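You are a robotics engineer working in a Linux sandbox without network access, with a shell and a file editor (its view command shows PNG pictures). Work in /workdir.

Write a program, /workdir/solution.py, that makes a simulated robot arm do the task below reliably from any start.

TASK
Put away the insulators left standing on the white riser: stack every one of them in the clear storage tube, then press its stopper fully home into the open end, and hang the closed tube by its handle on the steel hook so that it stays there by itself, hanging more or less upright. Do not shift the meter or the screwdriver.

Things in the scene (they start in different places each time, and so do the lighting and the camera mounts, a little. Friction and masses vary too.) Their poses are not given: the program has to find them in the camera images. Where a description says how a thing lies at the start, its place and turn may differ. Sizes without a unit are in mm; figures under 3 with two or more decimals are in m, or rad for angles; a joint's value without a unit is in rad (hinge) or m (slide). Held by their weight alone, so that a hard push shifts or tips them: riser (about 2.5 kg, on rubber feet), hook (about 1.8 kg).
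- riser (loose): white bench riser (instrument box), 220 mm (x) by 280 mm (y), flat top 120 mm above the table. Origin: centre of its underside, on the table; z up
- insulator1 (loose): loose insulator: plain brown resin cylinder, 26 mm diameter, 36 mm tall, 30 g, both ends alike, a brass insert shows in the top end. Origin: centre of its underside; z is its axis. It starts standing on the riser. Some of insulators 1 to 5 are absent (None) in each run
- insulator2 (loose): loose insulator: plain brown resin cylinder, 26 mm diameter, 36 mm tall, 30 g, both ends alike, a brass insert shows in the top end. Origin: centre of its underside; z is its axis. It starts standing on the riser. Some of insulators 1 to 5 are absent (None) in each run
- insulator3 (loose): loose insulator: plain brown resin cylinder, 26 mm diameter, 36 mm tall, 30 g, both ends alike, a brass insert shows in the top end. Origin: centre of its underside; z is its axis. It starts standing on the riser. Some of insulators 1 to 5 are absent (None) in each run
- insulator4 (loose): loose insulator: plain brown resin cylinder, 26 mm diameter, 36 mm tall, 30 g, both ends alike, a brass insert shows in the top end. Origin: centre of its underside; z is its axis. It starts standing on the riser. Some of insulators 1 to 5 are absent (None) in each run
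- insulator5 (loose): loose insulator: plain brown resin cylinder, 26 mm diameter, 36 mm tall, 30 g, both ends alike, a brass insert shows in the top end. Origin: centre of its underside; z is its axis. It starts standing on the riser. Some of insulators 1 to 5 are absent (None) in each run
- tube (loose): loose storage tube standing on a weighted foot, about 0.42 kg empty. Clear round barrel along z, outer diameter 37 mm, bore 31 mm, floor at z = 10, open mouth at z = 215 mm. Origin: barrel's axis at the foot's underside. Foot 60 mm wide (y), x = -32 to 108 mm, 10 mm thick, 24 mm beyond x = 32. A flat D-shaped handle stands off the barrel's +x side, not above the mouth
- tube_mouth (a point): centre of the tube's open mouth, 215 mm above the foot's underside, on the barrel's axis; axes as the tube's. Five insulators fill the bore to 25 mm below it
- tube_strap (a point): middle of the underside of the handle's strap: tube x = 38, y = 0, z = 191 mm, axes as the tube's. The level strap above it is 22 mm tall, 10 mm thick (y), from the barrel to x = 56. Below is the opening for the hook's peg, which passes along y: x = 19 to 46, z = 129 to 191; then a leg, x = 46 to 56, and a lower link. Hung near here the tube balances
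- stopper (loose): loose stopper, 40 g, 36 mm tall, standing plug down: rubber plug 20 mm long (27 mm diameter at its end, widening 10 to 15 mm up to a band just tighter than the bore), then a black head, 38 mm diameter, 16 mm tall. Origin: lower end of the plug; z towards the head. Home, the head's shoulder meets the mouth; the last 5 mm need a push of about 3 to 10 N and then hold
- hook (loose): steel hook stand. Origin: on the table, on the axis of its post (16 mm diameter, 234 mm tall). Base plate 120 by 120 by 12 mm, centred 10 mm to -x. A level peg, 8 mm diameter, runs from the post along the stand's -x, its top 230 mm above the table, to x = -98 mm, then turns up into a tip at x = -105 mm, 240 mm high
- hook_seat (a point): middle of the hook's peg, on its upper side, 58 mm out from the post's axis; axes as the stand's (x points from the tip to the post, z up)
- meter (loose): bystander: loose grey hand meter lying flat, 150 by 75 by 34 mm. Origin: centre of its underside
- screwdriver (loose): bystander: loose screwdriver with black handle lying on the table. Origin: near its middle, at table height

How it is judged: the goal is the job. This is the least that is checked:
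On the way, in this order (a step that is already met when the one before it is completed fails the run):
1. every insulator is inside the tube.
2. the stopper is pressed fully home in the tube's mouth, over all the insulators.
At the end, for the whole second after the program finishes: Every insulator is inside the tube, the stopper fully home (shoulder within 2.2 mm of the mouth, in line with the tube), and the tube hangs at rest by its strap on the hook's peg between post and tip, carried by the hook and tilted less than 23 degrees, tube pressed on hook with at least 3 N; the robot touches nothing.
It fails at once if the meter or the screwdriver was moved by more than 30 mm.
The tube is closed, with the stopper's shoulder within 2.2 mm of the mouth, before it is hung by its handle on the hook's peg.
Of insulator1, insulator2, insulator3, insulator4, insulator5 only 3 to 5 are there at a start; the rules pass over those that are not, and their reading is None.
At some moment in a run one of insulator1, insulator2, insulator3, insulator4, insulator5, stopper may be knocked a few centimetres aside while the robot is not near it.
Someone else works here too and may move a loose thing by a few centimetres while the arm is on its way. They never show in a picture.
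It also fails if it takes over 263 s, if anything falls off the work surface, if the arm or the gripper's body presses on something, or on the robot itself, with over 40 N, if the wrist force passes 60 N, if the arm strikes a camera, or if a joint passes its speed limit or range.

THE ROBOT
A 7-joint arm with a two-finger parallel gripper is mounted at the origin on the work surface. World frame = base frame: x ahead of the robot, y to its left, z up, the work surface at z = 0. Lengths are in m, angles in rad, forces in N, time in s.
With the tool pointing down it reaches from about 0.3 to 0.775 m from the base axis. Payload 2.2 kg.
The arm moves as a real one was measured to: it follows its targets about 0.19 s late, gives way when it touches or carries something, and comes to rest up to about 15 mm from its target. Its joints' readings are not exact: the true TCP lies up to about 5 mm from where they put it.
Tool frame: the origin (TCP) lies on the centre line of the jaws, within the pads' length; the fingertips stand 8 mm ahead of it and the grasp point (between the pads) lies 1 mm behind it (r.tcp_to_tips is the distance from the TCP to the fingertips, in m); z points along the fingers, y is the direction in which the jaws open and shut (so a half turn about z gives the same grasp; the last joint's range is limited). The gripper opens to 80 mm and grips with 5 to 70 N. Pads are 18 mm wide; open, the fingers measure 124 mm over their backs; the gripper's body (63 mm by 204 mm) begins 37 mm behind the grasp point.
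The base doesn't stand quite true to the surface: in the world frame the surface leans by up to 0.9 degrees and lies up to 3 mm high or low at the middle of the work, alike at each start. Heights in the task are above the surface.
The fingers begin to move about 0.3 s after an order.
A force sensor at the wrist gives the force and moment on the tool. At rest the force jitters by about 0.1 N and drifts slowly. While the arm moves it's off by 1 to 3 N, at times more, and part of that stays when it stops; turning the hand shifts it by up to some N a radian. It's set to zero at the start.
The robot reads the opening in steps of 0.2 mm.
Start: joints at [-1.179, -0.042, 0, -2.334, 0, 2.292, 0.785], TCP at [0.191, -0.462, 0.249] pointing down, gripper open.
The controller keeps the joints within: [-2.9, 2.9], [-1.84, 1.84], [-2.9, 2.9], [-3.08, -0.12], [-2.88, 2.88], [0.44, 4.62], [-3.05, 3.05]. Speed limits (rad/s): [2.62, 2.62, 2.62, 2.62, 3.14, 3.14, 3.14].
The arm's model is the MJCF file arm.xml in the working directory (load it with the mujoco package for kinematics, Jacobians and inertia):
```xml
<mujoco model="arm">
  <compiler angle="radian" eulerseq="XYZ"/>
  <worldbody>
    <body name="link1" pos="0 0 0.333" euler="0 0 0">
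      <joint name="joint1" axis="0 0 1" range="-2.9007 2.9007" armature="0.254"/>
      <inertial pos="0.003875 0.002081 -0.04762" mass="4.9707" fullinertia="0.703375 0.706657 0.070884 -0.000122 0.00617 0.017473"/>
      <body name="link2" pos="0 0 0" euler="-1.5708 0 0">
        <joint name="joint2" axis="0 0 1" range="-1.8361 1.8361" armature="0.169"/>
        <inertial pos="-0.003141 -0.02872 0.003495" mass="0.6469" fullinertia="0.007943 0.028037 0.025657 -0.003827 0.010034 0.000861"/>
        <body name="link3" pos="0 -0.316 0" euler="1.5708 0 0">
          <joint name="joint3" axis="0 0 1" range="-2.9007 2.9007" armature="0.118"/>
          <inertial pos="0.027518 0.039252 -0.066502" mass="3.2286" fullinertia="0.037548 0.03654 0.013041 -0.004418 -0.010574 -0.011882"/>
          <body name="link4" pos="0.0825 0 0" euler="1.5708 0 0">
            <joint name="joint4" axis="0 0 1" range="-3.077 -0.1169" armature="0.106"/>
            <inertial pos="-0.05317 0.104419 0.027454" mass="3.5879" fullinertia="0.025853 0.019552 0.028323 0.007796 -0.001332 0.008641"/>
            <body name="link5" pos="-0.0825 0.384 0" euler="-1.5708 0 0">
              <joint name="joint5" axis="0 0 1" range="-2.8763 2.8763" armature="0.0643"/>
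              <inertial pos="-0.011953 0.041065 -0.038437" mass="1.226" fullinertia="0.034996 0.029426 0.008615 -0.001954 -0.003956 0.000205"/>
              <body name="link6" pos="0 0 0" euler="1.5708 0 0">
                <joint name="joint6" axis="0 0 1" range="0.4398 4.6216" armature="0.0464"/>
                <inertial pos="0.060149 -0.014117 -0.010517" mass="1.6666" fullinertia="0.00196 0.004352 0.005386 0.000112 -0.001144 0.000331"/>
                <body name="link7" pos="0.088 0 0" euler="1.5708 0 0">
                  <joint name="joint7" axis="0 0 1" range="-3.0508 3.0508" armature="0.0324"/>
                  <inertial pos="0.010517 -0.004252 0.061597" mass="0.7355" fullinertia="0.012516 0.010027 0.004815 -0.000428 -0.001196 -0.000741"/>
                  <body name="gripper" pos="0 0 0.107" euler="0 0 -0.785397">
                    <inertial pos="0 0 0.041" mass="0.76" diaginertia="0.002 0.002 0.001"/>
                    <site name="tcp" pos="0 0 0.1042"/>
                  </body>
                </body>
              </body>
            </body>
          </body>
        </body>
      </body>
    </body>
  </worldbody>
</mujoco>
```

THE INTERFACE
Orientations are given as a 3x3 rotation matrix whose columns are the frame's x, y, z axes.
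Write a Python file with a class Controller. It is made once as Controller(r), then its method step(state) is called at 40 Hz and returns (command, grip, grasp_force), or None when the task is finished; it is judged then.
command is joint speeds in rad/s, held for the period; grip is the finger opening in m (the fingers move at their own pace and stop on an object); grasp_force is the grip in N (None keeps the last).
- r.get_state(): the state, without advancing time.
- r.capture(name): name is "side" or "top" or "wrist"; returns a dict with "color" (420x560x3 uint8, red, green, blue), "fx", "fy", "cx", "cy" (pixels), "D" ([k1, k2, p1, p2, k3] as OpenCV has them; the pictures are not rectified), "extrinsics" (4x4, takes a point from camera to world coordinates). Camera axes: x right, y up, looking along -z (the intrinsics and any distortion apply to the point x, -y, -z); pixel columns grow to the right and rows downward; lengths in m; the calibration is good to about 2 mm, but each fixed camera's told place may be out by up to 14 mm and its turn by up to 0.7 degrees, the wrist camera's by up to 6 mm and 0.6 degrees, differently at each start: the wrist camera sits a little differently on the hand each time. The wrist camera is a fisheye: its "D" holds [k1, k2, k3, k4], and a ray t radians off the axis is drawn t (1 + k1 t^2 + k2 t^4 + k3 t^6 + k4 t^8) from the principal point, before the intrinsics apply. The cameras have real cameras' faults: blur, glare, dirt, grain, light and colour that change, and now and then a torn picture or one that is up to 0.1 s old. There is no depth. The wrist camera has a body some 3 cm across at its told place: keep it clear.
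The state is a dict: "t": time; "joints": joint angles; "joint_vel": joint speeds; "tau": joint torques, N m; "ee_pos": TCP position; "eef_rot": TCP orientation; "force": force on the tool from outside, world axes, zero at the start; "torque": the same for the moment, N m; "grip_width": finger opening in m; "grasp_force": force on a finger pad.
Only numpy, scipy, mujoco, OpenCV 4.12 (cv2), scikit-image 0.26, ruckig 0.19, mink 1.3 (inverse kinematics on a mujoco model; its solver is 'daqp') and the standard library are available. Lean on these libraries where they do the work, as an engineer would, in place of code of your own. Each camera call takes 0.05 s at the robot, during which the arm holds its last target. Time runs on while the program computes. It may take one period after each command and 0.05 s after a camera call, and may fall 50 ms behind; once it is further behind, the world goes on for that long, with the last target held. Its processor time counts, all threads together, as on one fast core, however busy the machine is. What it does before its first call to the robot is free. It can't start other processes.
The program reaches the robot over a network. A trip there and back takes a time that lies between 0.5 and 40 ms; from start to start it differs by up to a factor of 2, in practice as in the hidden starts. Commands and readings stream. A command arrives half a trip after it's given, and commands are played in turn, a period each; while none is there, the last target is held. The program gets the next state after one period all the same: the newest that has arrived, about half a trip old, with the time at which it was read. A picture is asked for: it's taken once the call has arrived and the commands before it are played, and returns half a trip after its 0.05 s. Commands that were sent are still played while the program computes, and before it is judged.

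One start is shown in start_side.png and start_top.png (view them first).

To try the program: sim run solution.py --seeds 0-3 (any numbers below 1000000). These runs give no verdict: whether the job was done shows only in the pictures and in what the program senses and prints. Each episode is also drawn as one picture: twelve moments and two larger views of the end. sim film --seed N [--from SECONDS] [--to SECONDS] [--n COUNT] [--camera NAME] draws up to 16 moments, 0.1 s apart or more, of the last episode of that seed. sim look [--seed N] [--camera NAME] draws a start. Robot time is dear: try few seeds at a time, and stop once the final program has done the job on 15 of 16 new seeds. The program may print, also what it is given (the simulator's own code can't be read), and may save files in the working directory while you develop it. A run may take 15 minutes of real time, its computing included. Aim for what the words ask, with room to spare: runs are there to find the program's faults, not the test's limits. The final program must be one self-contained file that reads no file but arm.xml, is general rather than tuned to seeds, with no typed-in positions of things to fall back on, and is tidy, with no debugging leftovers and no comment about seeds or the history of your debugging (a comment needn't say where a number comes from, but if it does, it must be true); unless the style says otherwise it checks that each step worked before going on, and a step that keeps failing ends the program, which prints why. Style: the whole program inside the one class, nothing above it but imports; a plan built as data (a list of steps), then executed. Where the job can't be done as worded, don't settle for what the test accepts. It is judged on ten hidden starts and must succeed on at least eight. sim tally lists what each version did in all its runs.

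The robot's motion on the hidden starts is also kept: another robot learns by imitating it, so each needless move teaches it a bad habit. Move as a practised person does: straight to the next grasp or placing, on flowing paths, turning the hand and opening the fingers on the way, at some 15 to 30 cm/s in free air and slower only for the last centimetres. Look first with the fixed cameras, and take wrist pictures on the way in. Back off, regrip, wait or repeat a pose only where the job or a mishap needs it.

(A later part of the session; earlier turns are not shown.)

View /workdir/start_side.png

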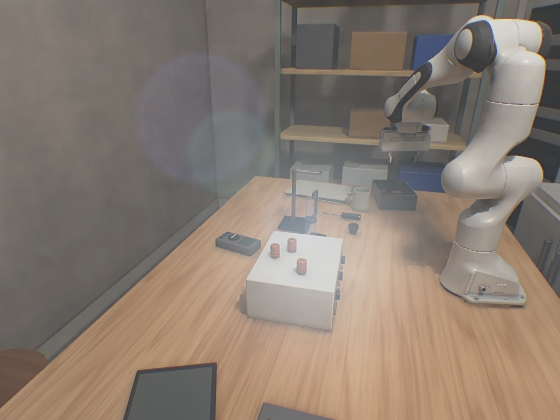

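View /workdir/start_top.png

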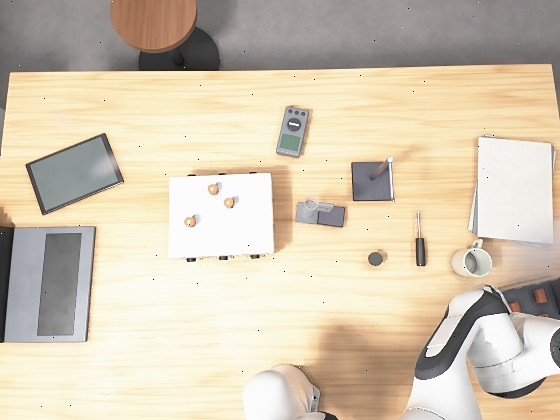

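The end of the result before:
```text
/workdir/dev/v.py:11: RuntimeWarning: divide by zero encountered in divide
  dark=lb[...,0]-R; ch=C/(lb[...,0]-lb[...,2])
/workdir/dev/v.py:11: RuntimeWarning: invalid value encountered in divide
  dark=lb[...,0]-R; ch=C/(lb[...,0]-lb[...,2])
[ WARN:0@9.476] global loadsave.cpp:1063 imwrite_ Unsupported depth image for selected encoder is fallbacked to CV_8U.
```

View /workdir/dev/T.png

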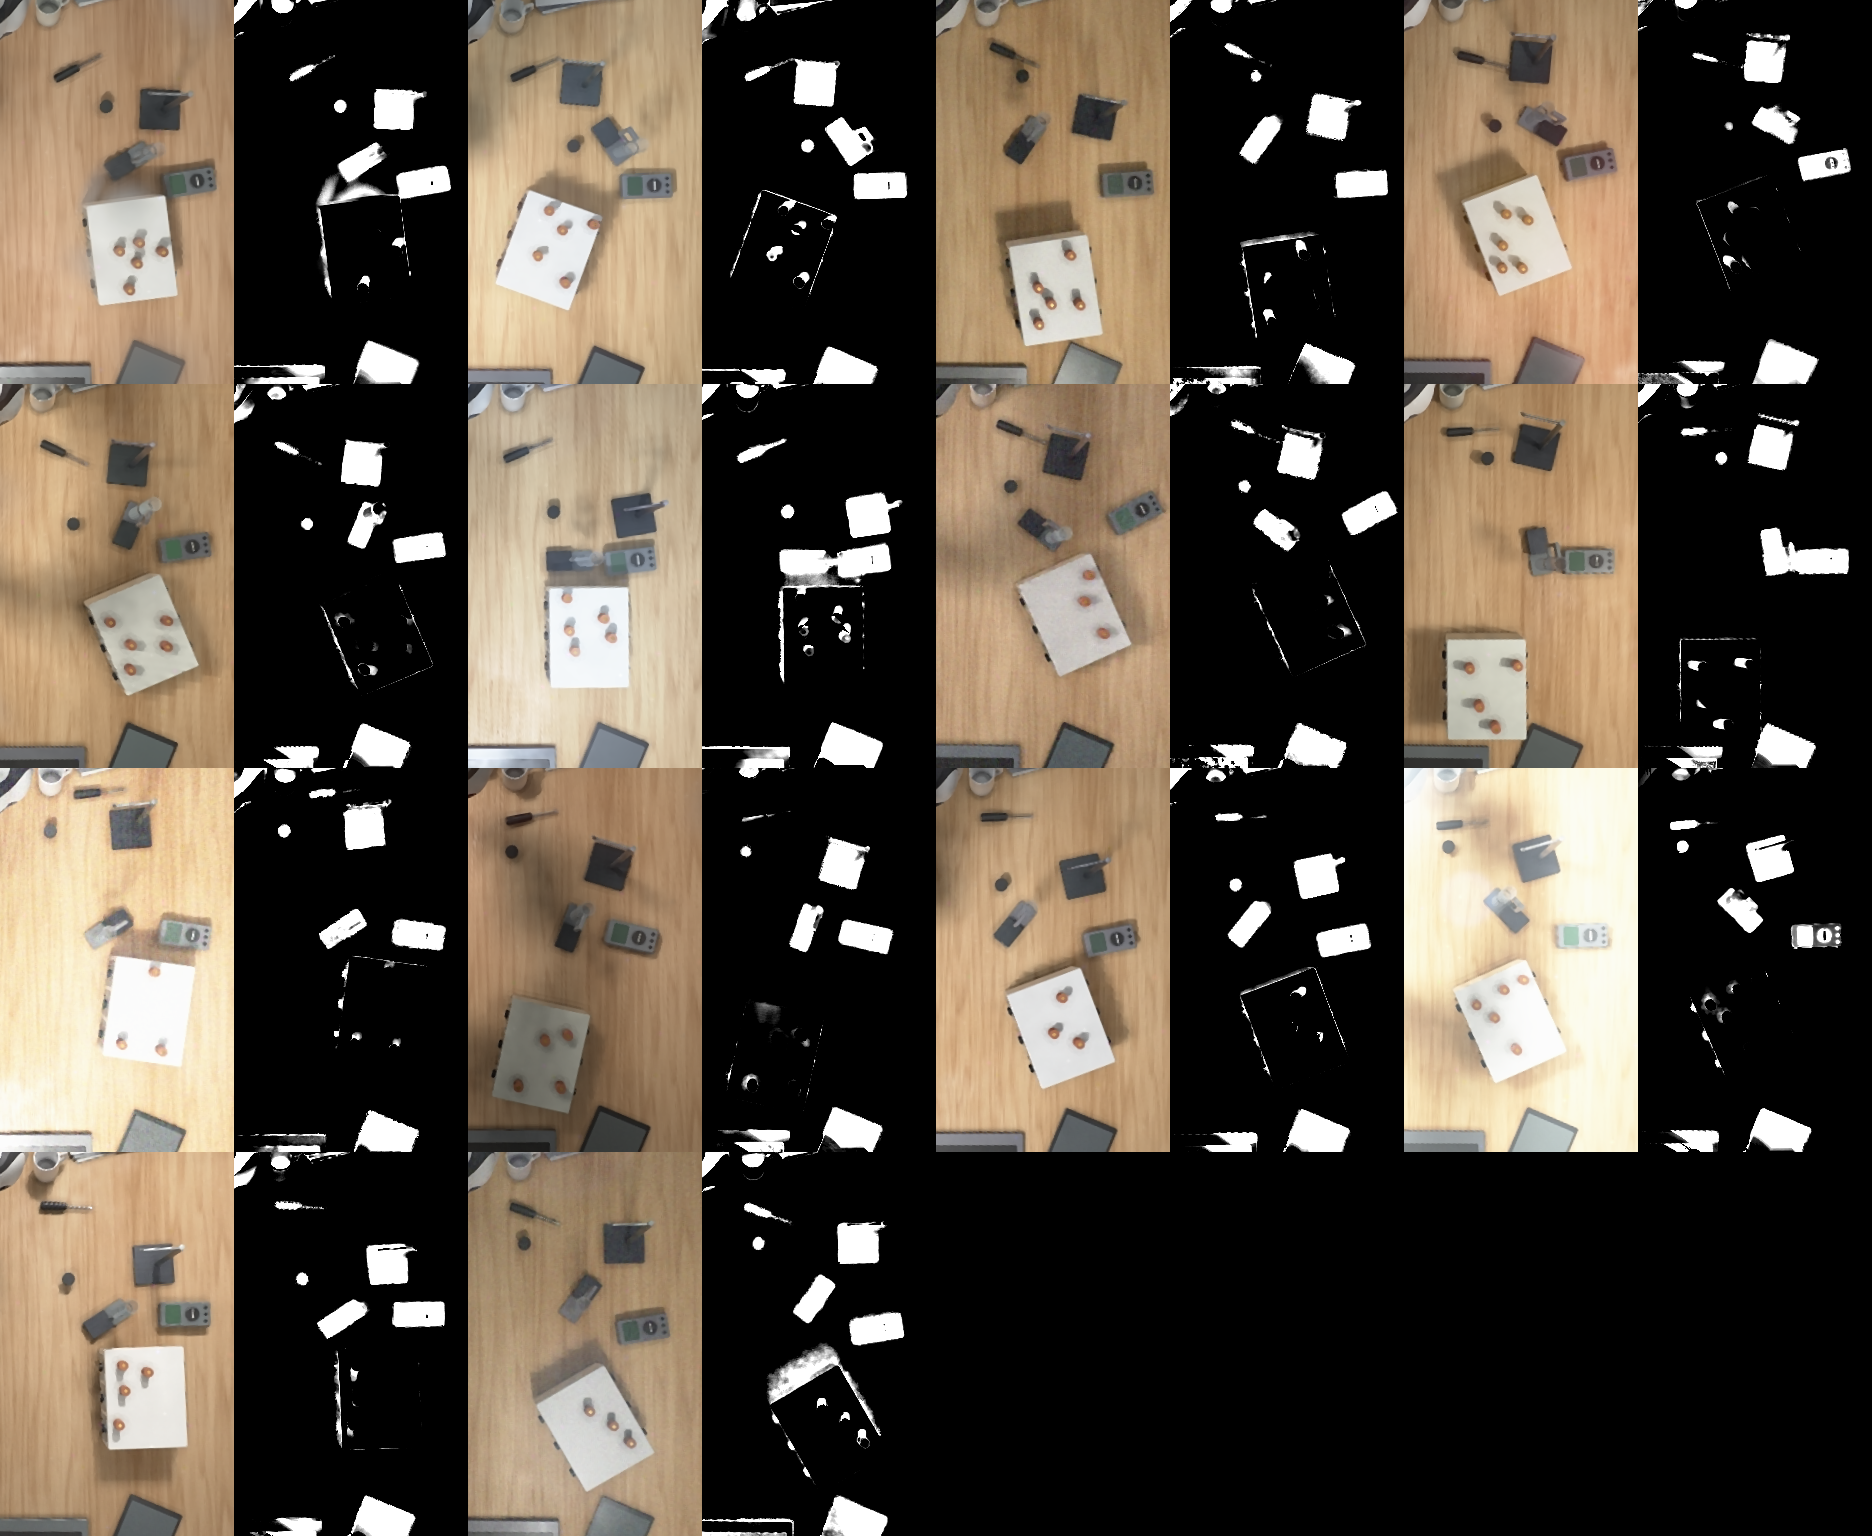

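```bash
cd /workdir; cat > dev/explore.py <<'E'
import numpy as np, pickle, mujoco
from scipy.spatial.transform import Rotation as Ro
class Controller:
    def __init__(s,r):
        s.r=r; s.m=mujoco.MjModel.from_xml_path('arm.xml'); s.d=mujoco.MjData(s.m)
        s.st=r.get_state(); s.q=s.st['joints'].copy(); s.q0=s.q.copy(); s.log=[]; s.fr=[]; s.g=0.08
        s.gen=s.run()
    def fk(s,q):
        s.d.qpos[:]=q; mujoco.mj_kinematics(s.m,s.d); mujoco.mj_comPos(s.m,s.d)
        J=np.zeros((6,7)); mujoco.mj_jacSite(s.m,s.d,J[:3],J[3:],0)
        return s.d.site_xpos[0].copy(),s.d.site_xmat[0].reshape(3,3).copy(),J
    def ik(s,p,R,q):
        q=q.copy()
        for i in range(4):
            pp,RR,J=s.fk(q); e=np.r_[p-pp,Ro.from_matrix(R@RR.T).as_rotvec()]
            Ji=np.linalg.pinv(J); n=np.zeros(7); n[2]=-q[2]*0.2
            q+=Ji@e+(np.eye(7)-Ji@J)@n
        return q
    def move(s,p,yaw,T,hold=0.7,pic=None):
        p0,R0,_=s.fk(s.q); y0=s.yaw; n=int(T*40)
        for i in range(1,n+1):
            u=i/n; u=u**3*(10-15*u+6*u*u); y=y0+(yaw-y0)*u
            R=np.array([[np.cos(y),np.sin(y),0],[np.sin(y),-np.cos(y),0],[0,0,-1]])
            q=s.ik(p0+(np.array(p)-p0)*u,R,s.q); v=(q-s.q)*40; s.q=q
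            yield v
        s.yaw=yaw
        for i in range(int(hold*40)): yield np.zeros(7)
        print(p,yaw,np.round((s.st['ee_pos']-p)*1e3,1),np.round(s.st['force'],1))
        if pic:
            t0=s.st['t']; f=s.r.capture('wrist'); f['st']=s.r.get_state(); f['name']=pic; s.fr.append(f)
    def run(s):
        s.yaw=-1.179
        s.fr.append(dict(s.r.capture('wrist'),st=s.st,name='start'))
        yield from s.move([0.55,-0.2,0.36],0,2.4,pic='a')
        yield from s.move([0.623,-0.088,0.33],0,1.0,pic='b')
        yield from s.move([0.623,-0.088,0.27],0,0.8,pic='c')
        yield from s.move([0.623,-0.088,0.25],0,0.6,pic='d')
        yield from s.move([0.626,-0.088,0.25],0,0.4)
        yield from s.move([0.629,-0.088,0.25],0,0.4)
        yield from s.move([0.629,-0.085,0.25],0,0.4)
        yield from s.move([0.623,-0.088,0.27],-0.52,1.0,pic='e')
        yield from s.move([0.623,-0.088,0.27],-1.57,1.2,pic='f')
        s.g=0.026
        yield from s.move([0.623,-0.088,0.27],1.0,2.0,pic='g')
        s.g=0.0
        yield from s.move([0.63,-0.16,0.30],1.57,1.0,pic='h')
        s.g=0.05
        yield from s.move([0.63,-0.22,0.29],-1.57,2.5,pic='i')
        yield from s.move([0.45,-0.23,0.29],0,1.4,pic='j')
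        yield from s.move([0.45,-0.23,0.14],0,1.0,pic='k')
        yield from s.move([0.45,-0.23,0.29],0,1.0,hold=0)
        yield from s.move([0.55,0.15,0.29],0,2.0,pic='l')
        yield from s.move([0.55,0.18,0.20],0,1.0,pic='m')
        pickle.dump((s.log,s.fr),open('dev/explore.pkl','wb'))
    def step(s,st):
        s.st=st
        v=next(s.gen,None)
        if v is None: return None
        s.log.append(dict(st,qc=s.q.copy(),v=v,g=s.g))
        return v,s.g,20
E
time sim run dev/explore.py --seeds 0; cd dev; cat > v.py <<'E'
from geo import *
log,fr=pickle.load(open('explore.pkl','rb'))
L=[cv2.resize(f['color'][70:320,140:420],None,fx=2.2,fy=2.2,interpolation=cv2.INTER_CUBIC) for f in fr[1:13]]
im=np.vstack([np.hstack(L[k:k+3]) for k in range(0,12,3)])
cv2.imwrite('T.png',im[...,::-1])
E
python v.py; python -c "import matplotlib"
```

View /workdir/dev/T.png

```text
seed 0: ran (33.55 s)
  peaks (forces smoothed over 0.04 s; joint_speed as a share of its limit): {'wrist_N': 1.55, 'joint_speed': 0.66}
  printed:
    [0.55, -0.2, 0.36] 0 [-1.2  1.3 -3.4] [-1.4 -0.5 -0.4]
    [0.623, -0.088, 0.33] 0 [-4.2  0.7 -2.5] [-1.6 -0.4 -0.1]
    [0.623, -0.088, 0.27] 0 [-0.9  0.3 -2.7] [-1.3 -0.3  0.1]
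    [0.623, -0.088, 0.25] 0 [-1.6  0.5 -0.3] [-1.2 -0.5  0. ]
    [0.626, -0.088, 0.25] 0 [-4.5  0.5 -0.3] [-1.2 -0.5  0.1]
    [0.629, -0.088, 0.25] 0 [-7.1  0.4 -0.3] [-1.2 -0.8  0.1]
    [0.629, -0.085, 0.25] 0 [-6.8 -0.  -0.3] [-1.4 -0.5  0.2]
    [0.623, -0.088, 0.27] -0.52 [ 3.9  0.2 -7.2] [-0.8  0.2 -0. ]
    [0.623, -0.088, 0.27] -1.57 [ 3.3 -1.  -7.4] [ 0.3 -0.2 -0. ]
    [0.623, -0.088, 0.27] 1.0 [ 3.3 -1.  -7.4] [-1.6 -1.9 -0.1]
    [0.63, -0.16, 0.3] 1.57 [-1.9  1.  -2.5] [-1.  -1.9 -0. ]
    [0.63, -0.22, 0.29] -1.57 [-3.   1.3 -2.8] [0.5 0.3 0. ]
    [0.45, -0.23, 0.29] 0 [ 2.5 -0.1 -2.8] [-1.6 -0.1  0.2]
    [0.45, -0.23, 0.14] 0 [-2.   1.8 -4.6] [-1.5 -0.6 -0.1]
    [0.45, -0.23, 0.29] 0 [  4.5  -0.9 -12.2] [-1.7 -0.2  1.7]
    [0.55, 0.15, 0.29] 0 [-1.7 -1.5 -3.3] [-1.3 -0.4  0.1]
    [0.55, 0.18, 0.2] 0 [-1.8 -1.4 -3. ] [-1.4 -0.4  0.3]
seed 0 drawn, picture: /workdir/pics/film_15_0.png
1 run

real	0m50.194s
user	0m0.036s
sys	0m0.017s
Traceback (most recent call last):
  File "<string>", line 1, in <module>
    import matplotlib
ModuleNotFoundError: No module named 'matplotlib'
```

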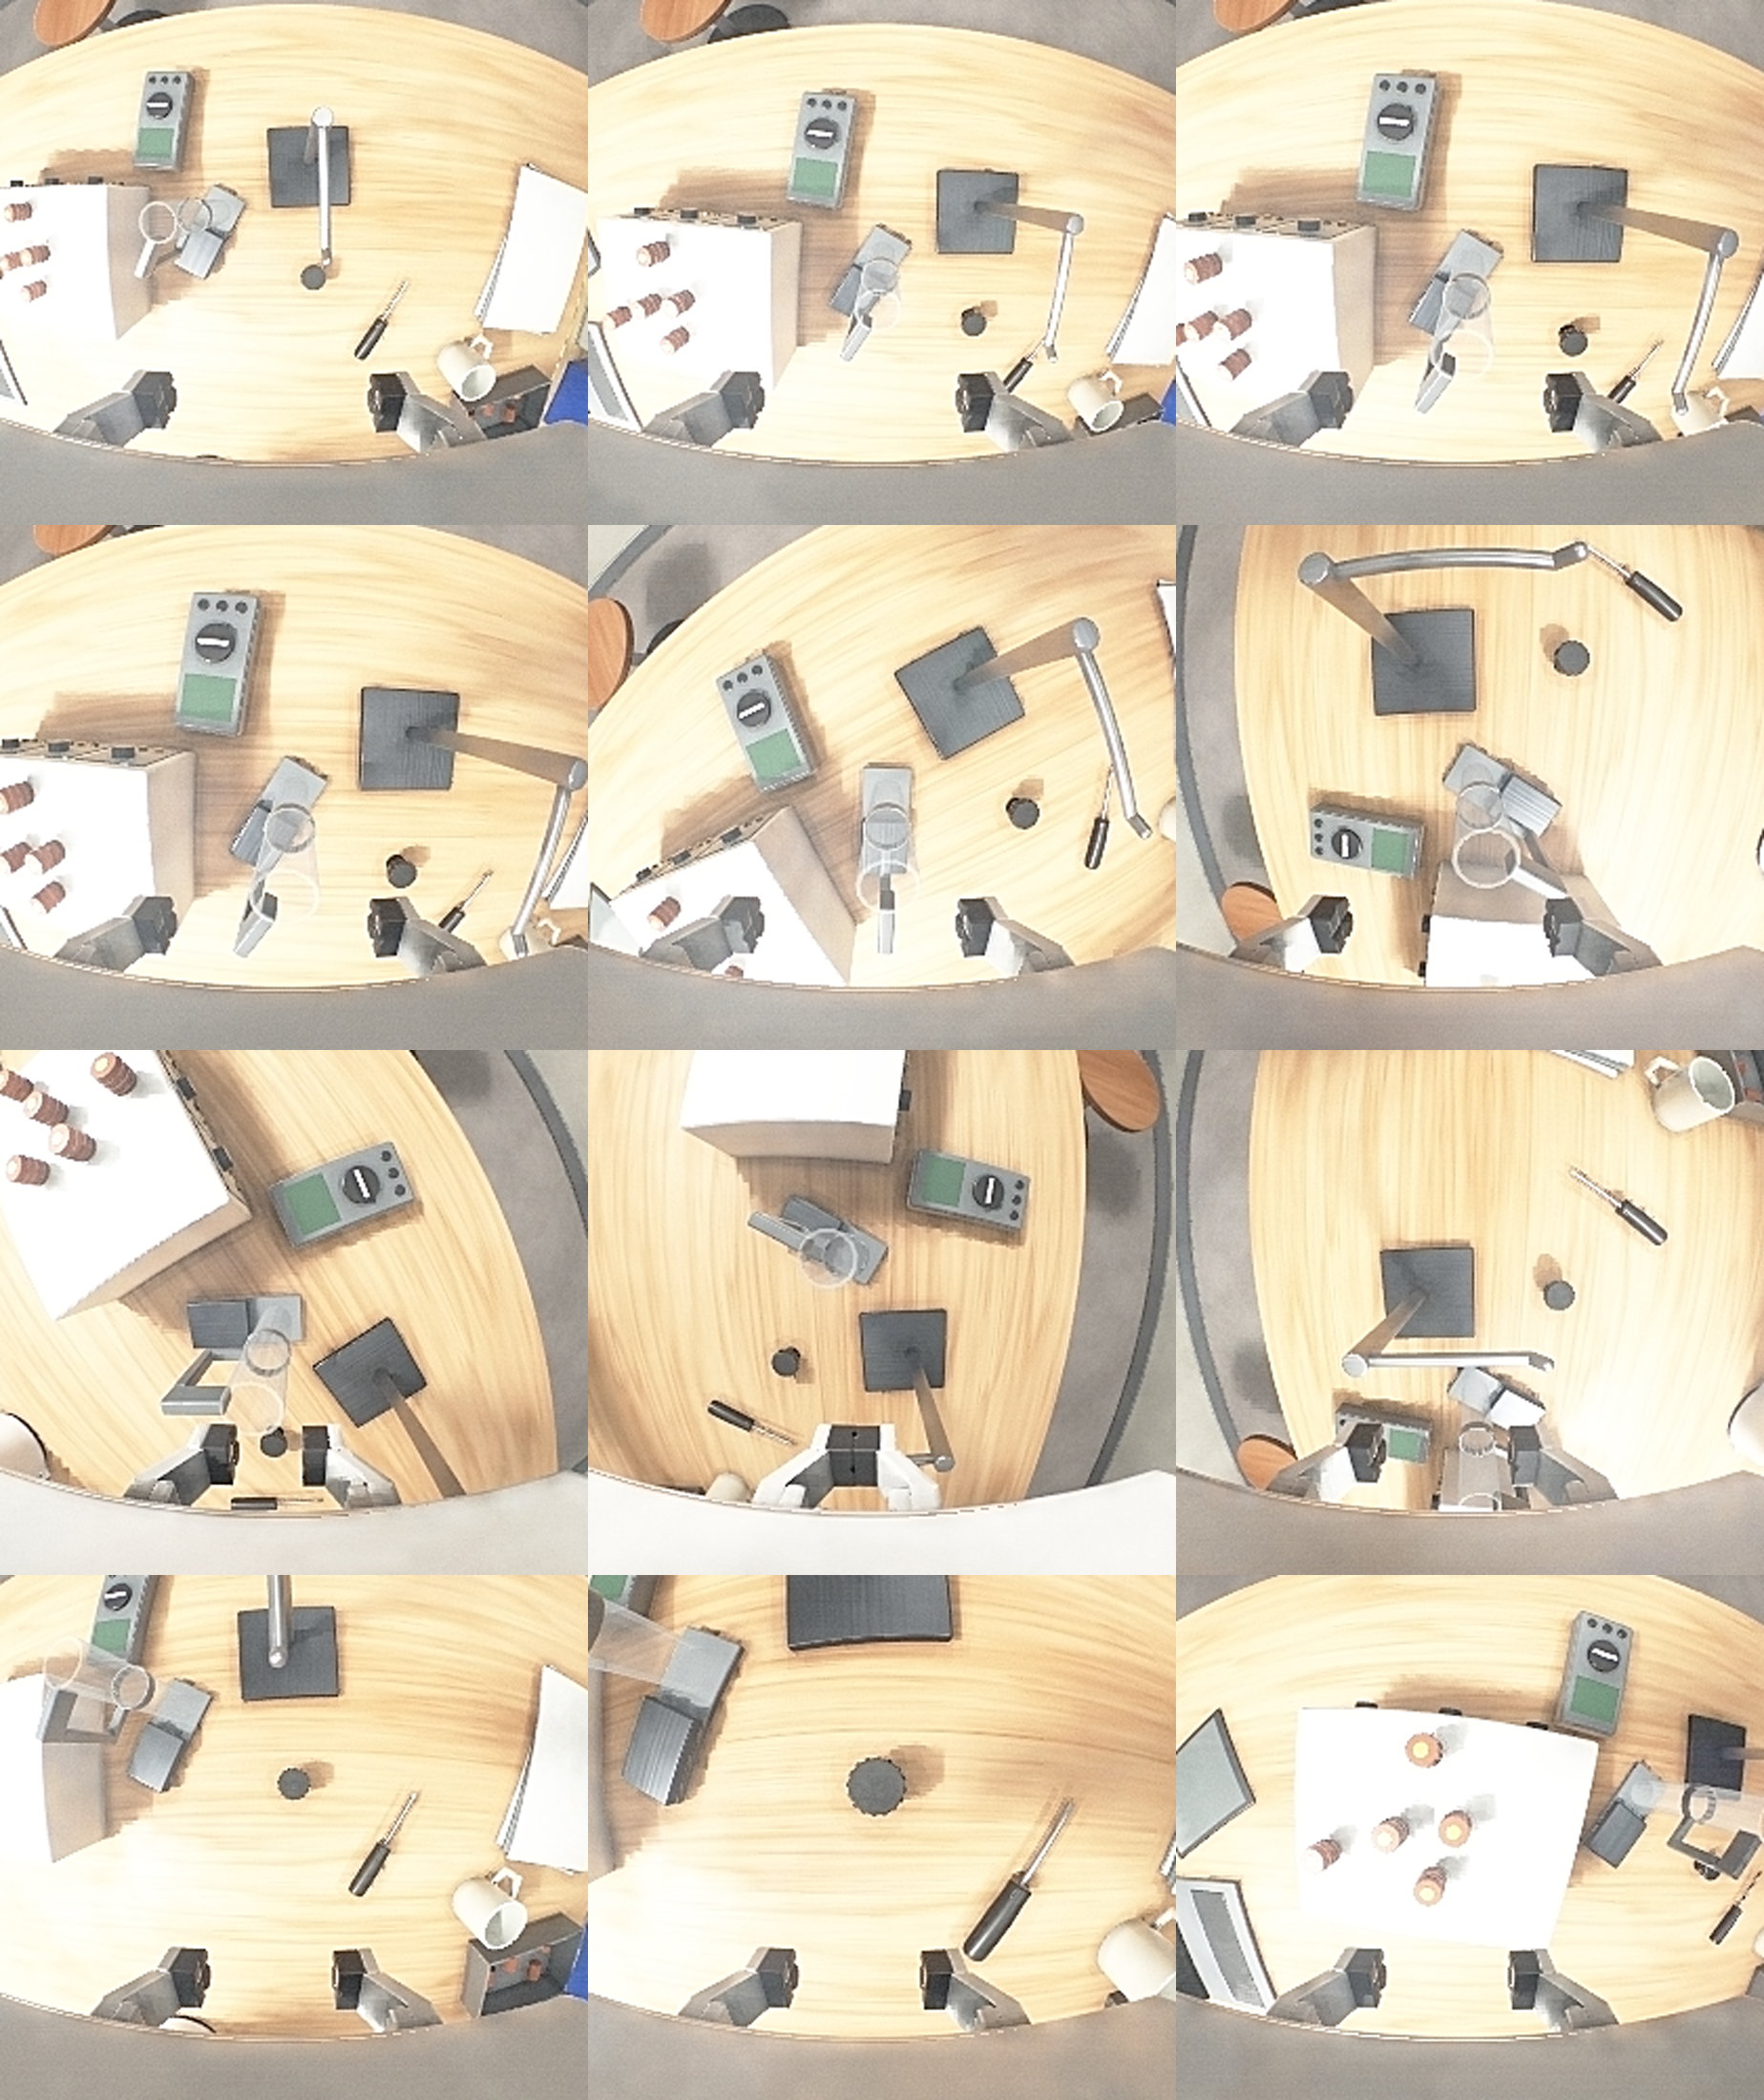

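```bash
cd /workdir/dev; cat > plot.py <<'E'
import numpy as np, cv2
def plot(rows,t,fn,W=1800,H=200,names=None):
    im=np.full((H*len(rows),W,3),255,np.uint8); cols=[(200,0,0),(0,140,0),(0,0,220),(0,150,200),(150,0,150),(0,0,0),(120,120,120)]
    x=(t-t[0])/(t[-1]-t[0])*(W-1)
    for k in np.arange(np.ceil(t[0]),t[-1]):
        xx=int((k-t[0])/(t[-1]-t[0])*(W-1)); cv2.line(im,(xx,0),(xx,im.shape[0]),(230,230,230)); cv2.putText(im,str(int(k)),(xx,im.shape[0]-3),0,.4,(0,0,0))
    for i,r in enumerate(rows):
        r=np.array(r,float).reshape(len(t),-1); lo,hi=np.nanmin(r),np.nanmax(r)+1e-9
        y=lambda v:(i+1)*H-4-(v-lo)/(hi-lo)*(H-8)
        cv2.line(im,(0,i*H),(W,i*H),(0,0,0))
        if lo<0<hi: cv2.line(im,(0,int(y(0))),(W,int(y(0))),(200,200,200))
        for j in range(r.shape[1]): cv2.polylines(im,[(np.c_[x,y(r[:,j])]*16).astype(np.int32)],False,cols[j%7],1,cv2.LINE_AA,4)
        cv2.putText(im,f'{names[i] if names else i} [{lo:.4g},{hi:.4g}]',(5,i*H+14),0,.5,(0,0,0))
    cv2.imwrite(fn,im)
E
cat > v.py <<'E'
from geo import *
from plot import plot
log,fr=pickle.load(open('explore.pkl','rb'))
t=np.array([l['t'] for l in log]); q=np.array([l['joints'] for l in log]); qc=np.array([l['qc'] for l in log]); v=np.array([l['v'] for l in log]);qd=np.array([l['joint_vel'] for l in log])
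print(np.round(np.diff(t)[115:135],3))
plot([np.c_[np.clip(qc[:,j]-q[:,j],-.04,.04),np.clip(v[:,j]*.1,-.04,.04),np.clip(qd[:,j]*.1,-.04,.04)] for j in range(7)],t,'P.png')
L=[]
for n in 'defg':
    f=[f for f in fr if f['name']==n][0]
    c=f['color'][160:290,215:335]
    L.append(np.vstack([cv2.resize(x,None,fx=4,fy=4,interpolation=cv2.INTER_CUBIC) for x in (c,c[...,[2,2,2]])]))
cv2.imwrite('T.png',np.hstack(L)[...,::-1])
E
python v.py
```

View /workdir/dev/P.png

View /workdir/dev/T.png

```text
[0.025 0.025 0.025 0.025 0.025 0.025 0.025 0.025 0.025 0.092 0.025 0.025
 0.025 0.025 0.025 0.025 0.025 0.025 0.025 0.025]
```

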